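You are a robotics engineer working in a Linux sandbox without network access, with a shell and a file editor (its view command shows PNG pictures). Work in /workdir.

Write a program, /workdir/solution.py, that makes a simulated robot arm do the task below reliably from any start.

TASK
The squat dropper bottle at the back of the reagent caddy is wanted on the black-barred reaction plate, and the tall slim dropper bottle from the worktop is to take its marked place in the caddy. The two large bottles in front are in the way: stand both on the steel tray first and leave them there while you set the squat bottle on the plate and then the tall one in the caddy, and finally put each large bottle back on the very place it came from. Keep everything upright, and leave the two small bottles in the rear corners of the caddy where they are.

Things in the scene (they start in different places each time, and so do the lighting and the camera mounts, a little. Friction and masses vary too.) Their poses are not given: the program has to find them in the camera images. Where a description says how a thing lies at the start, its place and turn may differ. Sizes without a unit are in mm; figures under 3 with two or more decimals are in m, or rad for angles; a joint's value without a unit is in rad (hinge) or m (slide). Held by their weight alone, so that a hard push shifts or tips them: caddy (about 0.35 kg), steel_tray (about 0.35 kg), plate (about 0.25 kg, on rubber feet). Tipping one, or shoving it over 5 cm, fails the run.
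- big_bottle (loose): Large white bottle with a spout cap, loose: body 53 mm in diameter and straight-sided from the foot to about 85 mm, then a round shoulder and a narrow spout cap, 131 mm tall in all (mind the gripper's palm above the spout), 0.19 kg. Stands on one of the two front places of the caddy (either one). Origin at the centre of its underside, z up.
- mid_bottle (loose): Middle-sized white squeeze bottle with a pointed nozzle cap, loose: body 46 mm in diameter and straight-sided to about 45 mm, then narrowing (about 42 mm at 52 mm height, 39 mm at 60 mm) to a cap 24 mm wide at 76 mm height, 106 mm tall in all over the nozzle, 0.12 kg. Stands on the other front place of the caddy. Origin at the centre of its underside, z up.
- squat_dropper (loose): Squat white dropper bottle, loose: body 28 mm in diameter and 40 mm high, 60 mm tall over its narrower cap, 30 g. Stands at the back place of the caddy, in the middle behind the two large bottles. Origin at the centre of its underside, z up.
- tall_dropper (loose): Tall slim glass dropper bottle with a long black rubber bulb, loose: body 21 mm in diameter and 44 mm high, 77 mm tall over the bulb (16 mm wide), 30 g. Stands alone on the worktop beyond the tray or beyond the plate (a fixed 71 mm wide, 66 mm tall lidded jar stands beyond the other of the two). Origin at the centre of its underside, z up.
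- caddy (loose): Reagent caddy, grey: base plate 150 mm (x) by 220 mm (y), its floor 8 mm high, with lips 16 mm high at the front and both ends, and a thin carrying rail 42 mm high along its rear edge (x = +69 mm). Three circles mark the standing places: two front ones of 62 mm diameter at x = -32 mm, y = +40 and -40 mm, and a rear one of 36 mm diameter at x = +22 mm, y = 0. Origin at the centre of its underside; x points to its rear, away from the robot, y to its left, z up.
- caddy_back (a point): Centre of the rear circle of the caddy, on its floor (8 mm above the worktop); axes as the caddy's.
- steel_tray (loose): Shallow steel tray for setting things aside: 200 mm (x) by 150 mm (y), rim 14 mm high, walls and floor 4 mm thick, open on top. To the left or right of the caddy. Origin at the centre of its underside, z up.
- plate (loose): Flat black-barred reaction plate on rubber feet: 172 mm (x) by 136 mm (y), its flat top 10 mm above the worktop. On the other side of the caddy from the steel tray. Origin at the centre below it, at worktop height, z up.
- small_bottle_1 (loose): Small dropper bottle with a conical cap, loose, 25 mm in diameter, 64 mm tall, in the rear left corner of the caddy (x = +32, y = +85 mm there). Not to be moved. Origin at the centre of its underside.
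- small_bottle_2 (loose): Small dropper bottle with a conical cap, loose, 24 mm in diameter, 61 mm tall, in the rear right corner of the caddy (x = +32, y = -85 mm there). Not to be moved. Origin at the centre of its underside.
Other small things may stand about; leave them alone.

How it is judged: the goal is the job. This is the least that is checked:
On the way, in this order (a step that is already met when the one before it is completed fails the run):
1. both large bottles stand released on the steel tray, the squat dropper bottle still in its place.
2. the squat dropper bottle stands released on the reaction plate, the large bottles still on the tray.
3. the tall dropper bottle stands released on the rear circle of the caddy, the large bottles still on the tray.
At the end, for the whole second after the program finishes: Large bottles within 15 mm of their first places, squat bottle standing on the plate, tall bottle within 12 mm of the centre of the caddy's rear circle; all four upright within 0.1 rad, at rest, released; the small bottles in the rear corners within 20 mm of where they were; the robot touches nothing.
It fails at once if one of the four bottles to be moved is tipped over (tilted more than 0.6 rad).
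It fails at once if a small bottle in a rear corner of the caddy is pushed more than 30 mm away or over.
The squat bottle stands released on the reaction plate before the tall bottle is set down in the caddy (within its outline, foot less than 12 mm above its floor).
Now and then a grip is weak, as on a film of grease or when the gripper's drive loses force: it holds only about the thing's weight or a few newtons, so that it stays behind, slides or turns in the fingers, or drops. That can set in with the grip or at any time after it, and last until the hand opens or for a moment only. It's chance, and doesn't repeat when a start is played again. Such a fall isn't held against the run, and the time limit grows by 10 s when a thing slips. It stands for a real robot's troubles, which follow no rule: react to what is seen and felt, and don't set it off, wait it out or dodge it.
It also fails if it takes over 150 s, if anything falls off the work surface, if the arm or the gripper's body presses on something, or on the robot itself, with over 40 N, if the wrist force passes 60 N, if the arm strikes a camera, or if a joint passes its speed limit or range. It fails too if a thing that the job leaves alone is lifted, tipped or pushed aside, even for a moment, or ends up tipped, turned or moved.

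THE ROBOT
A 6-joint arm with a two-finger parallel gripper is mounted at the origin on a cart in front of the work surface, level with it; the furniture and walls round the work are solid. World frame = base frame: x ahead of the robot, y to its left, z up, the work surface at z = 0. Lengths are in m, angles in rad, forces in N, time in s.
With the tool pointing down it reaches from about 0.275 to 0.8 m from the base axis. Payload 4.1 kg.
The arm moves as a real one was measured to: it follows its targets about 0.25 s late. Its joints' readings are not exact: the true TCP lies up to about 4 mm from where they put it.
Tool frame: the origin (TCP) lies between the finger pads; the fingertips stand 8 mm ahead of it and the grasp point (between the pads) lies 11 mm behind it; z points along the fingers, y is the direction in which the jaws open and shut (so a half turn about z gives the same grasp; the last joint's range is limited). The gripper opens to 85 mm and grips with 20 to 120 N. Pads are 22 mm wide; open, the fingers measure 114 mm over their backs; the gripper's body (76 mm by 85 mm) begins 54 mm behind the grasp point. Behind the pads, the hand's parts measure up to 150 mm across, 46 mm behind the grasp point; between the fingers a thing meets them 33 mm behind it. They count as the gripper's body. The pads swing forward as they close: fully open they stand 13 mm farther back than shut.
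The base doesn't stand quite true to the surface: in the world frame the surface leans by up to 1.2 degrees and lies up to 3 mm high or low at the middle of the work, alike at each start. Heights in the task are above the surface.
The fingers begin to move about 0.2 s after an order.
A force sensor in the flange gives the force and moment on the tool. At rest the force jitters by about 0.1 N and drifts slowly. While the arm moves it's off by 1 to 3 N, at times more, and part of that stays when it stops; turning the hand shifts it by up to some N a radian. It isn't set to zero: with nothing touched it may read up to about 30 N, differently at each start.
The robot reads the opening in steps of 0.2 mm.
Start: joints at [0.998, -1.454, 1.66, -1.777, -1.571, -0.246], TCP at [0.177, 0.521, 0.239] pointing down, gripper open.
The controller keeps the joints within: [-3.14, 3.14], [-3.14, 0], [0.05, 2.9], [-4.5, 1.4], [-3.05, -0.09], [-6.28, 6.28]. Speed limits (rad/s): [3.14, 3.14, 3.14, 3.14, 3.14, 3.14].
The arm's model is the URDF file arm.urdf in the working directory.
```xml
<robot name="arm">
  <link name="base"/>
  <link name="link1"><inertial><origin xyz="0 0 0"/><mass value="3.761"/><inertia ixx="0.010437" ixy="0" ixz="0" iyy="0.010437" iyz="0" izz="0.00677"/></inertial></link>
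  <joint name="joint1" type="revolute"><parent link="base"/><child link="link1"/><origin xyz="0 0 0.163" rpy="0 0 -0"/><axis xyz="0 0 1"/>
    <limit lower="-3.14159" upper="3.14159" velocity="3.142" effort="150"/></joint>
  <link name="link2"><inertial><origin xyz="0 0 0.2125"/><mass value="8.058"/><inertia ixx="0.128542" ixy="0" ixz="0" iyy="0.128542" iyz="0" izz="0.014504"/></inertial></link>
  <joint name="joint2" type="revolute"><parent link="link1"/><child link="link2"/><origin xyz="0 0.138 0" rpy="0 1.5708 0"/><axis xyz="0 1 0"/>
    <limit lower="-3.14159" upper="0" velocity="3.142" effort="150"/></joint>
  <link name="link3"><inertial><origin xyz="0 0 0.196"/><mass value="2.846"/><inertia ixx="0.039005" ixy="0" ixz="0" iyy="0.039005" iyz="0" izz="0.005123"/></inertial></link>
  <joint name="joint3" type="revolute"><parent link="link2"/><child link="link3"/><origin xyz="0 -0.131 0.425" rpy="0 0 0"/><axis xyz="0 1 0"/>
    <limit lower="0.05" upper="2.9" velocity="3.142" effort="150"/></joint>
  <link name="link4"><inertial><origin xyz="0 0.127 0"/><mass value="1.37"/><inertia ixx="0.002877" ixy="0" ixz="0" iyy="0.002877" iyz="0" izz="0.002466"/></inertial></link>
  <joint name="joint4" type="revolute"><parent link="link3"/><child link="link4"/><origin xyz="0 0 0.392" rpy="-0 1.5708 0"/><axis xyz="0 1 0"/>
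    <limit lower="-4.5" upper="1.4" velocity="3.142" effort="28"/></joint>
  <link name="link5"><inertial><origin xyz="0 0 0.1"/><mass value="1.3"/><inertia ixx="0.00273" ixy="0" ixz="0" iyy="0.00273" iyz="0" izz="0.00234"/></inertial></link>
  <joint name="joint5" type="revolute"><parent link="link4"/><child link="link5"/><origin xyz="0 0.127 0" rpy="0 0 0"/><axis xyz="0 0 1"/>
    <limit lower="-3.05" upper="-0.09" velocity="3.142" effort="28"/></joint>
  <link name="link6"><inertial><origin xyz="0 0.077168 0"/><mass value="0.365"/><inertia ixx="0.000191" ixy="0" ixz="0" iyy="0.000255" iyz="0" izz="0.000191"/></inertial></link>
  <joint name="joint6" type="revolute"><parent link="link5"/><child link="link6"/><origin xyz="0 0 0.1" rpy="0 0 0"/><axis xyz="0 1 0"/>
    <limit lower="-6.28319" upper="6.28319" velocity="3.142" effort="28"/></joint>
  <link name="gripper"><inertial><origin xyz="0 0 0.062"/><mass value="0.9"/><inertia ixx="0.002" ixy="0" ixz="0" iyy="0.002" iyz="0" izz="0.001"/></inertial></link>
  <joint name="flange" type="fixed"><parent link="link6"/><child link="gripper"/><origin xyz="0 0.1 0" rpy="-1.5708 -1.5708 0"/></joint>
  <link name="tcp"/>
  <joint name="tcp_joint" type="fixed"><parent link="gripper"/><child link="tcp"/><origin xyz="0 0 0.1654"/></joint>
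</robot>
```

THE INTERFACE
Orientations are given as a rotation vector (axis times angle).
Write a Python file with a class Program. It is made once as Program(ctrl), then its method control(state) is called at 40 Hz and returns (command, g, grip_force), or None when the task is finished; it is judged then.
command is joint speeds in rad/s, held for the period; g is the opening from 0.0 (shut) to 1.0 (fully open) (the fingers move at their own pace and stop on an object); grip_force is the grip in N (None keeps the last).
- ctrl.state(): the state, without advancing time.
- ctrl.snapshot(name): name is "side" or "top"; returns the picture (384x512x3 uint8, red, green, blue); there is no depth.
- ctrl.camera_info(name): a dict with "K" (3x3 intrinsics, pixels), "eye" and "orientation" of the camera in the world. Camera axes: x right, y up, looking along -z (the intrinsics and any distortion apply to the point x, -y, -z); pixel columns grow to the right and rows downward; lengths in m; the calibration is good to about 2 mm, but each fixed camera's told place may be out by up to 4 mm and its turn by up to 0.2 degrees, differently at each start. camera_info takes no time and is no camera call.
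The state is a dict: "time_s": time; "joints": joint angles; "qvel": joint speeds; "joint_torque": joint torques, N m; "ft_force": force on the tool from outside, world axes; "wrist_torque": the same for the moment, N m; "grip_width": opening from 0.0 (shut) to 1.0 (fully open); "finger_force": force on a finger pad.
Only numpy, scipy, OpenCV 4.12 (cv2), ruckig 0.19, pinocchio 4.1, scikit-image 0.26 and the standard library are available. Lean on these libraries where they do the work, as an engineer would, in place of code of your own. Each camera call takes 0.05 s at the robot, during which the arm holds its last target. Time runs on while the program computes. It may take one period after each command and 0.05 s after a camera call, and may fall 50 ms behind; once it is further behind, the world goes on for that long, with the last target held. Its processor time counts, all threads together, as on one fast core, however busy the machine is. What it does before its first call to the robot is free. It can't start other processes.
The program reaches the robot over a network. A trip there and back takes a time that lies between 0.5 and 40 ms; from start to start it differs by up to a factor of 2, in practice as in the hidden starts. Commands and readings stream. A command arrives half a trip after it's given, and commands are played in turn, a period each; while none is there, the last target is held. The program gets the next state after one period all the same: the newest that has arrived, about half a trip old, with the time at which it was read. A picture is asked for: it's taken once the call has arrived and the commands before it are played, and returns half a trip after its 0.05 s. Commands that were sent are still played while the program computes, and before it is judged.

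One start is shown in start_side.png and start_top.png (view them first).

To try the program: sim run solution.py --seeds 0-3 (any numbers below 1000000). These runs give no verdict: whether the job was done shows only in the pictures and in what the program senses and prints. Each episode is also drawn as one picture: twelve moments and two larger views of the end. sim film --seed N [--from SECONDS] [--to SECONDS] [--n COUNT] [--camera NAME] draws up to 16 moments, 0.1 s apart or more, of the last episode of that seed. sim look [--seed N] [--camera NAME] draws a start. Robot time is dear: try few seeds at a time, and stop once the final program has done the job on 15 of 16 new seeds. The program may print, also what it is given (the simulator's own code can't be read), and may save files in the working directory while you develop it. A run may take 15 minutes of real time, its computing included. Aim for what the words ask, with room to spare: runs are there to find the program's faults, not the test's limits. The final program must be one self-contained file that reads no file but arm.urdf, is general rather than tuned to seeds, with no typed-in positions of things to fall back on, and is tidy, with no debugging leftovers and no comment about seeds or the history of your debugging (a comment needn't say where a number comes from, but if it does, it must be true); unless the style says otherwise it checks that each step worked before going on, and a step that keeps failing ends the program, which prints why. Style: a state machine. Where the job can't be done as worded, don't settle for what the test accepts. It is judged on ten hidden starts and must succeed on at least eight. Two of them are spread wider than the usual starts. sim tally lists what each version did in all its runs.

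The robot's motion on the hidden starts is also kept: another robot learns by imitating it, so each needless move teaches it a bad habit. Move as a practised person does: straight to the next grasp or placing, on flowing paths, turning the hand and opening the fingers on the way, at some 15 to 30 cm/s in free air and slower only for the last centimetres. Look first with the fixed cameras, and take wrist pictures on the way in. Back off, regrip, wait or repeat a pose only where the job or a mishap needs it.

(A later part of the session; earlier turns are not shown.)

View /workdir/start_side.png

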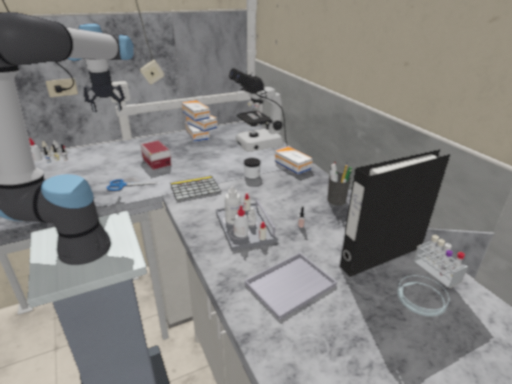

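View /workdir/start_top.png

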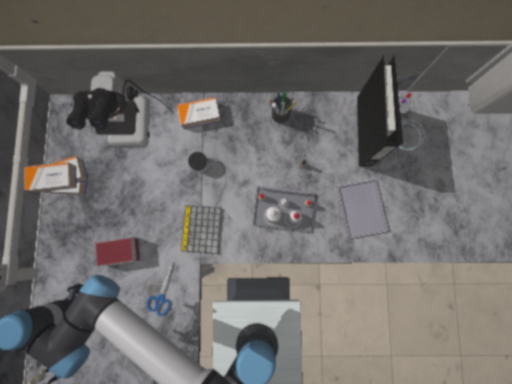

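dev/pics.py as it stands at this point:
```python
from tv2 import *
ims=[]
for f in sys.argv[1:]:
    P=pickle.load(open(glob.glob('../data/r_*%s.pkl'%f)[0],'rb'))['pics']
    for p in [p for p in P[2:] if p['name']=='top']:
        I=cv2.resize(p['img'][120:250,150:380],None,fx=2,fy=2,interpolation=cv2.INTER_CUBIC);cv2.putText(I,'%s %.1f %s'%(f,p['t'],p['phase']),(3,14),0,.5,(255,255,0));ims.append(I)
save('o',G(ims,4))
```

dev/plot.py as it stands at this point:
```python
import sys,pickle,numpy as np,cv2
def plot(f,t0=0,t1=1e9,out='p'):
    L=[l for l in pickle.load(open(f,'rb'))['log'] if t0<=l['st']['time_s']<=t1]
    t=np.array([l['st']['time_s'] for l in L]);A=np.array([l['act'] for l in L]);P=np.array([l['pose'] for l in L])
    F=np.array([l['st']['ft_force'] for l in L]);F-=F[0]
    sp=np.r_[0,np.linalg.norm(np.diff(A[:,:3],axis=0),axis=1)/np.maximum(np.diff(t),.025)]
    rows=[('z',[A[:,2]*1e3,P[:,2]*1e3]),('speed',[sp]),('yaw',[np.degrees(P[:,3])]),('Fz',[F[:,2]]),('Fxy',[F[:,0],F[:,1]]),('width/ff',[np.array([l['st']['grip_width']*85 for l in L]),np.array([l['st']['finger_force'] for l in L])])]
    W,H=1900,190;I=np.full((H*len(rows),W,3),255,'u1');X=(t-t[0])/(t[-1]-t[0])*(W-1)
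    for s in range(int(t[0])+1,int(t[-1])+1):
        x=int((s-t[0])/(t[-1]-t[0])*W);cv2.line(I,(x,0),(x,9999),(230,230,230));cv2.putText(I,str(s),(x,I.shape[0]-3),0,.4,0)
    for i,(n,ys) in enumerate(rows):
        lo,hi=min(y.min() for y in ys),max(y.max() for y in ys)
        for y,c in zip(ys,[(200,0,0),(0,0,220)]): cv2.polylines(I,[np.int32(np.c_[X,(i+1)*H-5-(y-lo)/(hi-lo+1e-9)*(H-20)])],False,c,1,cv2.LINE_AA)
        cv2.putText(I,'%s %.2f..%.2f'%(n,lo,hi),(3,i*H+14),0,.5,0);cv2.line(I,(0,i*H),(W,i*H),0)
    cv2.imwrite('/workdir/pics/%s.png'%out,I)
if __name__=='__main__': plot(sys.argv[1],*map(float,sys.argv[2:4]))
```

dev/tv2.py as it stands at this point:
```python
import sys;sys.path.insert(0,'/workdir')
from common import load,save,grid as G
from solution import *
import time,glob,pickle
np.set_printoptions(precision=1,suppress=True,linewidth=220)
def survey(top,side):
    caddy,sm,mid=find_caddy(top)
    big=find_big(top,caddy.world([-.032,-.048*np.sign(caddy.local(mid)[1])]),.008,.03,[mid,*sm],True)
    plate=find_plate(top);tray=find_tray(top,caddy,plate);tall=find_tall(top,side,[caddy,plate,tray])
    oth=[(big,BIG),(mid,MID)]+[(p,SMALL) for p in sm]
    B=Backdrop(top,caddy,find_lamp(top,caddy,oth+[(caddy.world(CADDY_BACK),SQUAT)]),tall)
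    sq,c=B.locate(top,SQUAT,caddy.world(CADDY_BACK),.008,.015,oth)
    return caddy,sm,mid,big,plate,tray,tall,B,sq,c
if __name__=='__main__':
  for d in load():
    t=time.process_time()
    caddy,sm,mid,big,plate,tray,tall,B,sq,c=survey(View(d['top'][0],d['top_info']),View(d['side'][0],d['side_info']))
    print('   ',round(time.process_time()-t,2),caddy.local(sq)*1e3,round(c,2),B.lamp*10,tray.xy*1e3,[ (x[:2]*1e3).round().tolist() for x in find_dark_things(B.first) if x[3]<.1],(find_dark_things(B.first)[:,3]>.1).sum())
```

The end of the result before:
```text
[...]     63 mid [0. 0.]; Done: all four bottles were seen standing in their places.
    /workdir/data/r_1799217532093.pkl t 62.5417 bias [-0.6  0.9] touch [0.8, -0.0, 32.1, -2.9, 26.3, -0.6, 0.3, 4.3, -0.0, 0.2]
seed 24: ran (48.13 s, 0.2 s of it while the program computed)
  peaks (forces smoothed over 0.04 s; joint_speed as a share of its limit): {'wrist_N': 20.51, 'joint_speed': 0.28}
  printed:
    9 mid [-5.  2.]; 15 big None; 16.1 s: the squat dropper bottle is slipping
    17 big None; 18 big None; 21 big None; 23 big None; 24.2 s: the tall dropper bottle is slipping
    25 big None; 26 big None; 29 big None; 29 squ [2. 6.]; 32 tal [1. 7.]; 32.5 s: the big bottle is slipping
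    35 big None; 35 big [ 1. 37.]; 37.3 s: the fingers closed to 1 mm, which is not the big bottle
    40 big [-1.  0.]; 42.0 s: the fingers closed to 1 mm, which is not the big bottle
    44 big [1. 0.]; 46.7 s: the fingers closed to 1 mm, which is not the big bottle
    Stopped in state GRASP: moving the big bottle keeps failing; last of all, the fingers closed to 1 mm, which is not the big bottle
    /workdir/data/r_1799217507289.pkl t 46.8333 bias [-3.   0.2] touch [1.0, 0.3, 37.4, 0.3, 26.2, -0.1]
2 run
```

```bash
cd /workdir/dev; python3 pics.py 507289 405742; cd ..; sim film --seed 22 --from 10.9 --to 13.6 --n 12 --camera side; ls -t pics | head -2; cd dev;python3 -c "
import plot;plot.plot('../data/r_1799217405742.pkl',10,13.5,'p2')"
```

View /workdir/pics/o.png

View /workdir/pics/p2.png

```text
picture: /workdir/pics/part_0_22.png
part_0_22.png
o.png
```

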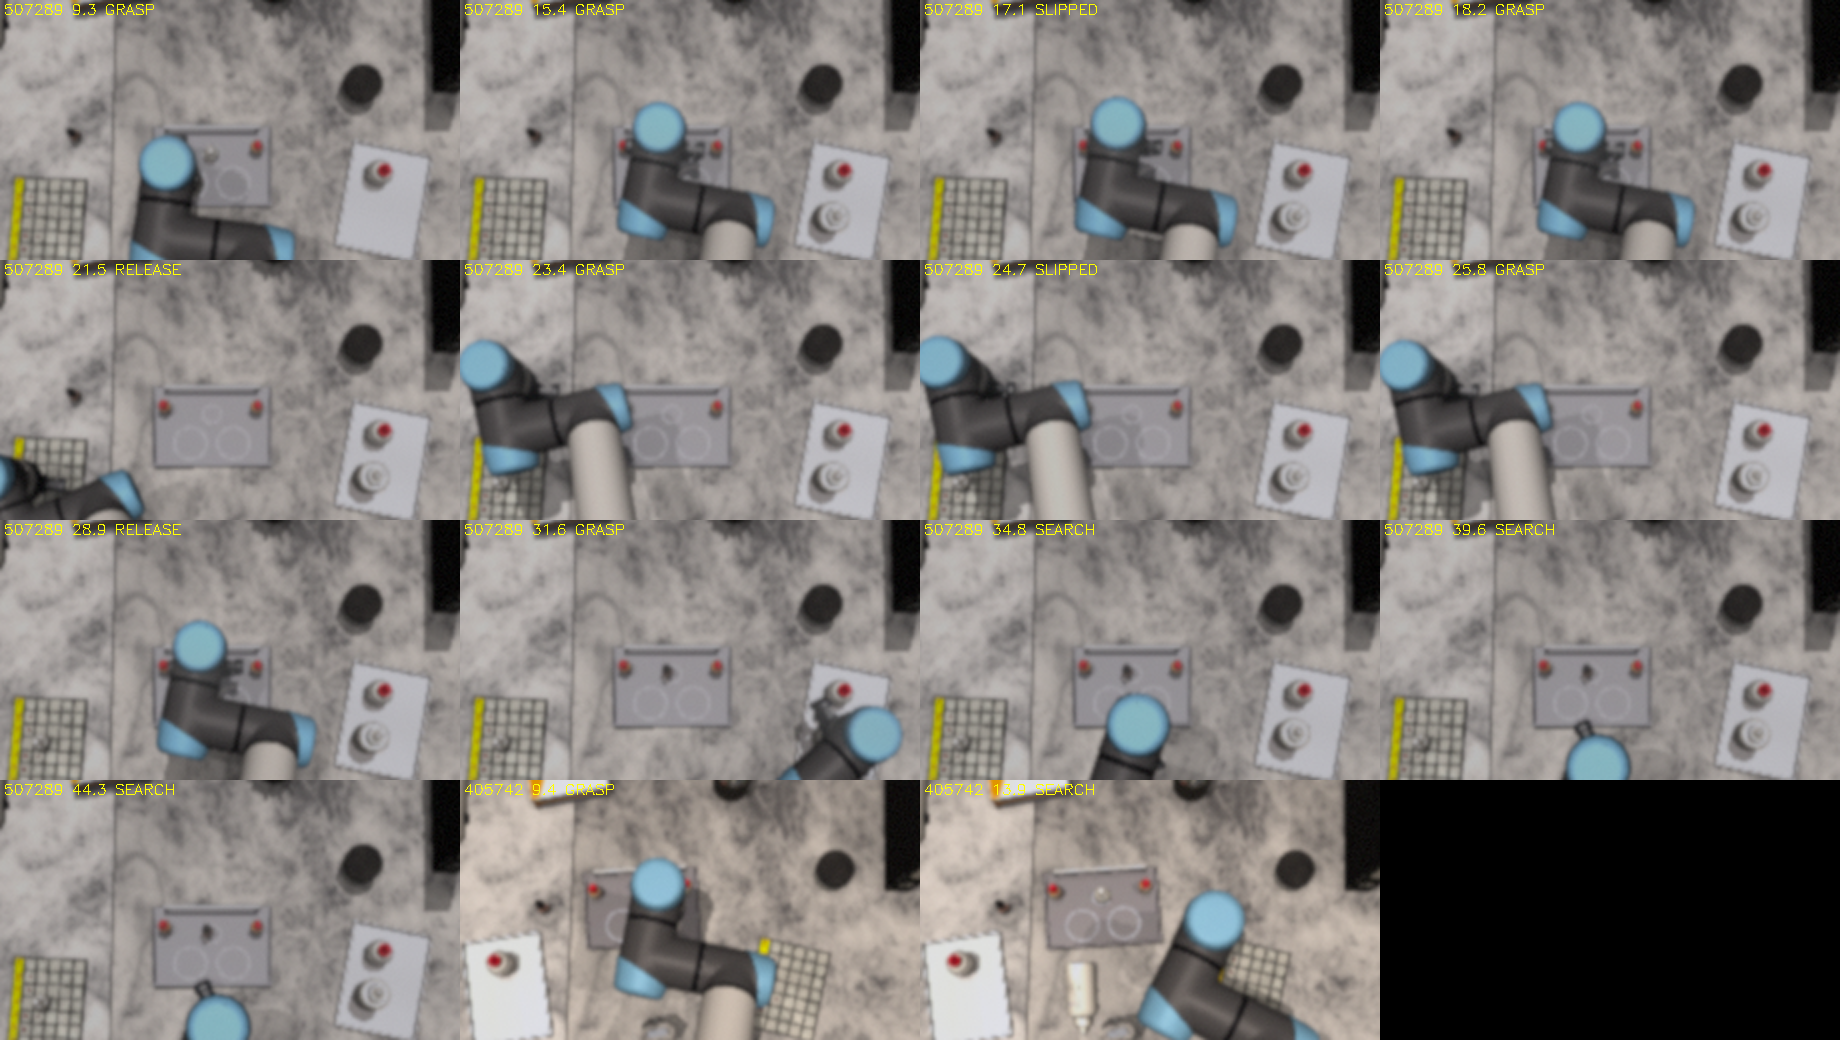

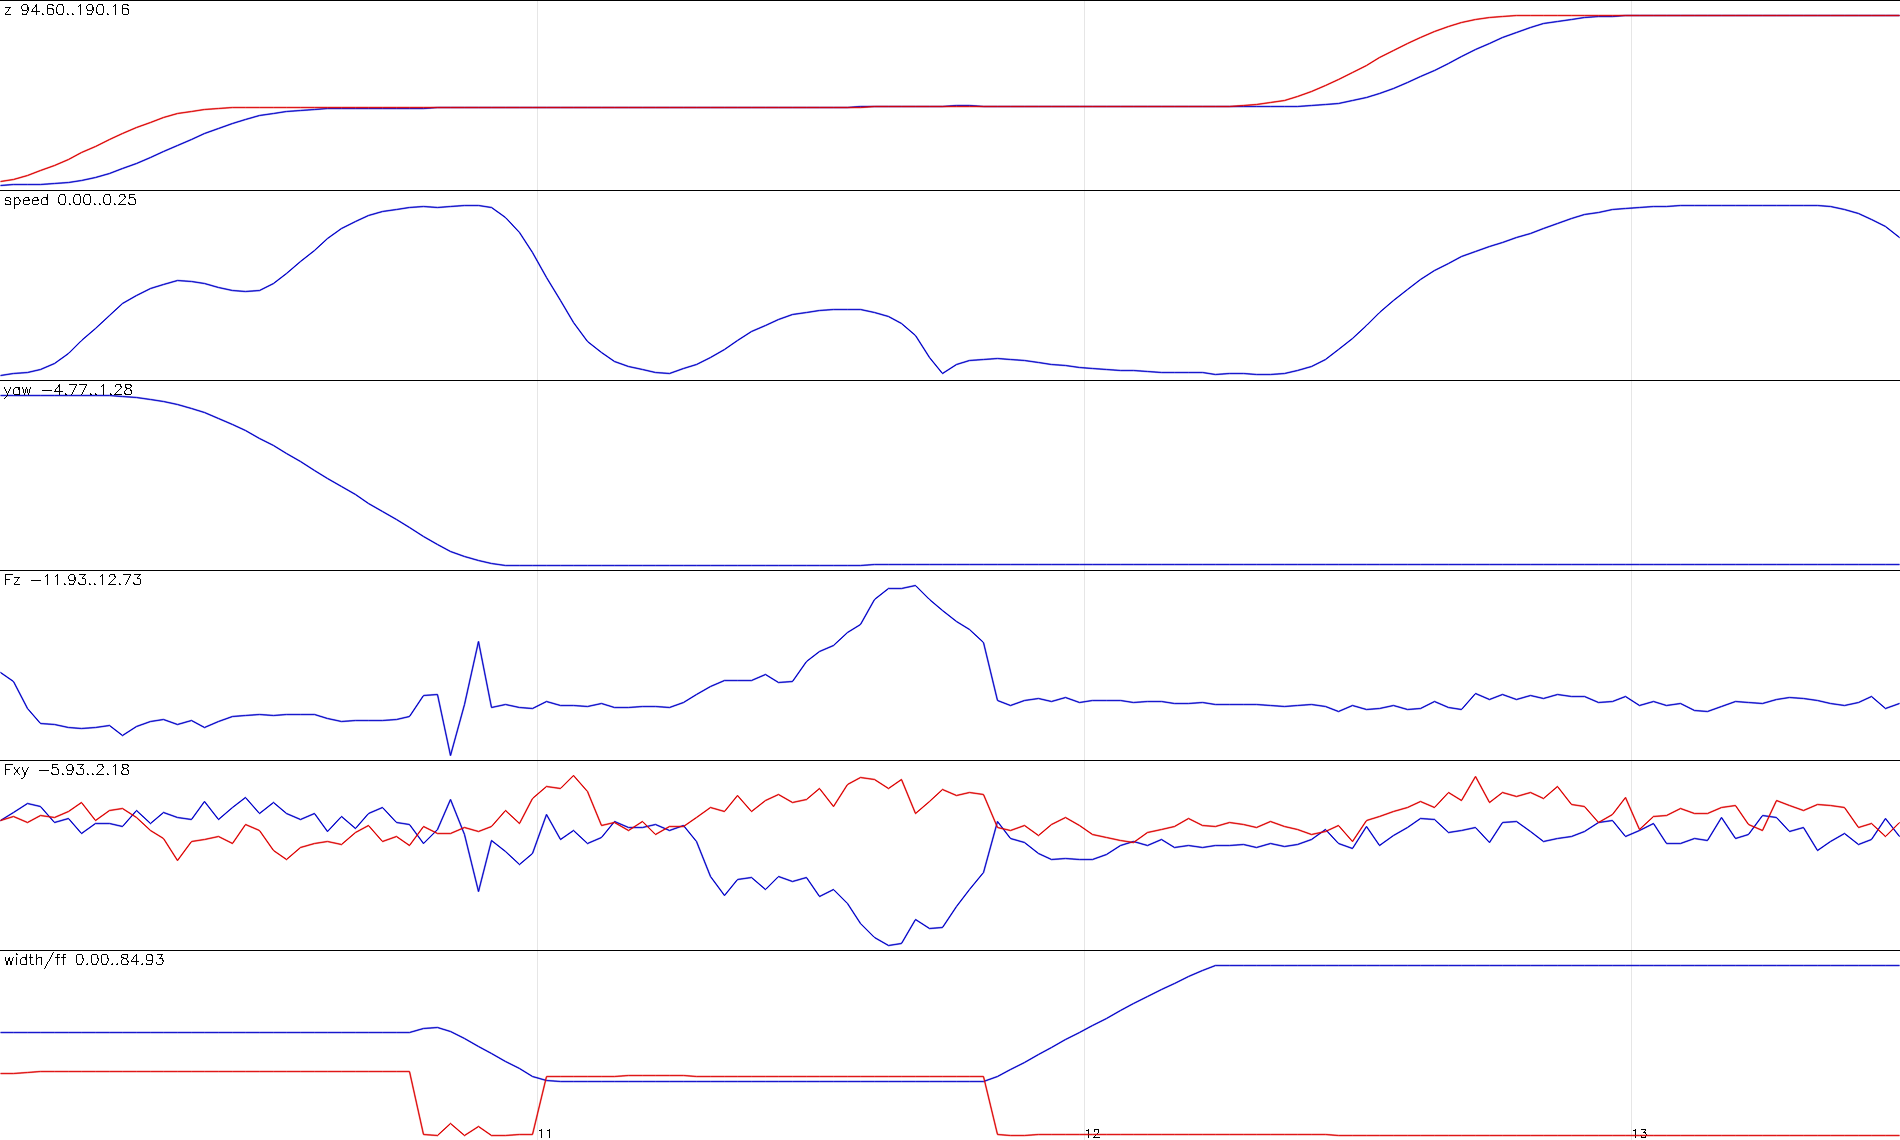

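```bash
cd /workdir/dev; cat > ring2.py <<'E'
from tv2 import *
arm=Arm();cases=[]
for f in sorted(glob.glob('/workdir/data/r_*.pkl')):
    R=pickle.load(open(f,'rb'));P=R['pics'];L=R['log'];V=lambda p:View(p['img'],p['info'])
    rel=[(b['st']['time_s'],b['pose']) for a,b in zip(L,L[1:]) if a['phase']!=b['phase'] and b['phase']=='RELEASE' and b['st']['grip_width']*85>47]
    if not rel: continue
    t0,pose=rel[0];xy=pose[:2]
    for p in P[2:]:
        if p['name']=='top' and t0<p['t']<t0+12 and not arm.hides(p['q'],p['info']['eye'],np.array([*xy,.07]),.1):
            cases.append((f[-10:-4],V(p),xy,p['bottles']['mid bottle'][0],p['bottles']['big bottle'][1],p['img']));break
print(len(cases))
def run(name,fn):
    o=[]
    for n,top,xy,mid,floor,_ in cases:
        cells=xy+square(.06,.002);c=cells[...,None,:]
        g=lambda r,h:top.sample(top.grey,c+r*circle(32),floor+h)
        s=fn(g);s[distance(cells,mid)<.04]=-9;near=distance(cells,xy)<.012
        o.append((s[near].max(),s[~(distance(cells,peak(np.where(near,s,-9),cells))<.008)].max()))
    o=np.array(o);m=o[:,0]-o[:,1];print(name,'true min',np.sort(o[:,0])[:4]*100,'false max',np.sort(o[:,1])[-3:]*100,'margin',np.sort(m)[:4]*100,np.argsort(m)[:4])
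T=np.tanh
run('now',lambda g:(np.maximum(T((g(.0225,.088)-g(.0295,.088))/.25),0)+T((g(.02,.095)-g(.01,.113))/.2)).mean(-1))
for k in(.1,.05):
  run('ridge%s'%k,lambda g:T(np.minimum(g(.021,.093)-g(.0295,.088),g(.021,.093)-g(.013,.108))/k).mean(-1))
  run('sum%s'%k,lambda g:(T((g(.022,.09)-g(.0285,.088))/k)+T((g(.02,.095)-g(.013,.108))/k)).mean(-1))
  run('abs%s'%k,lambda g:(T(abs(g(.023,.088)-g(.029,.088))/k)+T((g(.02,.095)-g(.013,.108))/k)).mean(-1))
  def f(g):
    a=g(.021,.093);b=g(.012,.11);return T((a-b)/k).mean(-1)+np.maximum(T((g(.0225,.088)-g(.0295,.088))/.2),0).mean(-1)-2*a.std(-1)-2*b.std(-1)
  run('std%s'%k,f)
ims=[]
for n,v,xy,mid,fl,im in cases:
    u,w=np.int32(v.pixel(xy,.07));ims.append(cv2.resize(im[w-16:w+16,u-16:u+16],None,fx=6,fy=6,interpolation=cv2.INTER_CUBIC))
save('o',G(ims,10))
E
python3 ring2.py
```

View /workdir/pics/o.png

```text
32
now true min [15.5 21.6 61.1 70.7] false max [106.8 107.8 108.3] margin [-65.2 -59.1 -45.6 -27.2] [26 24 30 14]
ridge0.1 true min [-28.6 -27.2  -2.7  -1. ] false max [28.7 33.4 34.5] margin [-56.  -54.1  -6.1  -4.3] [24 26 31 28]
sum0.1 true min [59.8 65.  66.4 71.5] false max [ 84.2 101.1 103.2] margin [-13.7  -9.7  -8.1  -4.5] [18 14 26 24]
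abs0.1 true min [ 55.   60.4  96.6 103. ] false max [162.4 162.5 163.2] margin [-77.  -75.  -65.9 -41.2] [26 24 30 25]
std0.1 true min [-6.5 -6.  -3.6  5.1] false max [63.1 64.9 73.5] margin [-57.8 -55.3 -41.9 -36.1] [26 24 12 21]
ridge0.05 true min [-30.7 -27.3 -11.1 -10.1] false max [32.3 44.9 45.6] margin [-60.  -59.6 -13.6 -12.9] [26 24 14 18]
sum0.05 true min [75.9 81.9 81.9 84.3] false max [106.1 126.  127.8] margin [-11.6  -9.   -8.5  -0.6] [14 18 26 24]
abs0.05 true min [ 73.8  79.9 129.2 137.5] false max [180.8 182.  183.2] margin [-92.8 -90.1 -54.  -26.8] [26 24 30  5]
std0.05 true min [-8.8 -7.4  3.7 18.5] false max [71.  73.3 83.2] margin [-70.4 -66.8 -36.3 -25.8] [26 24 12 21]
```

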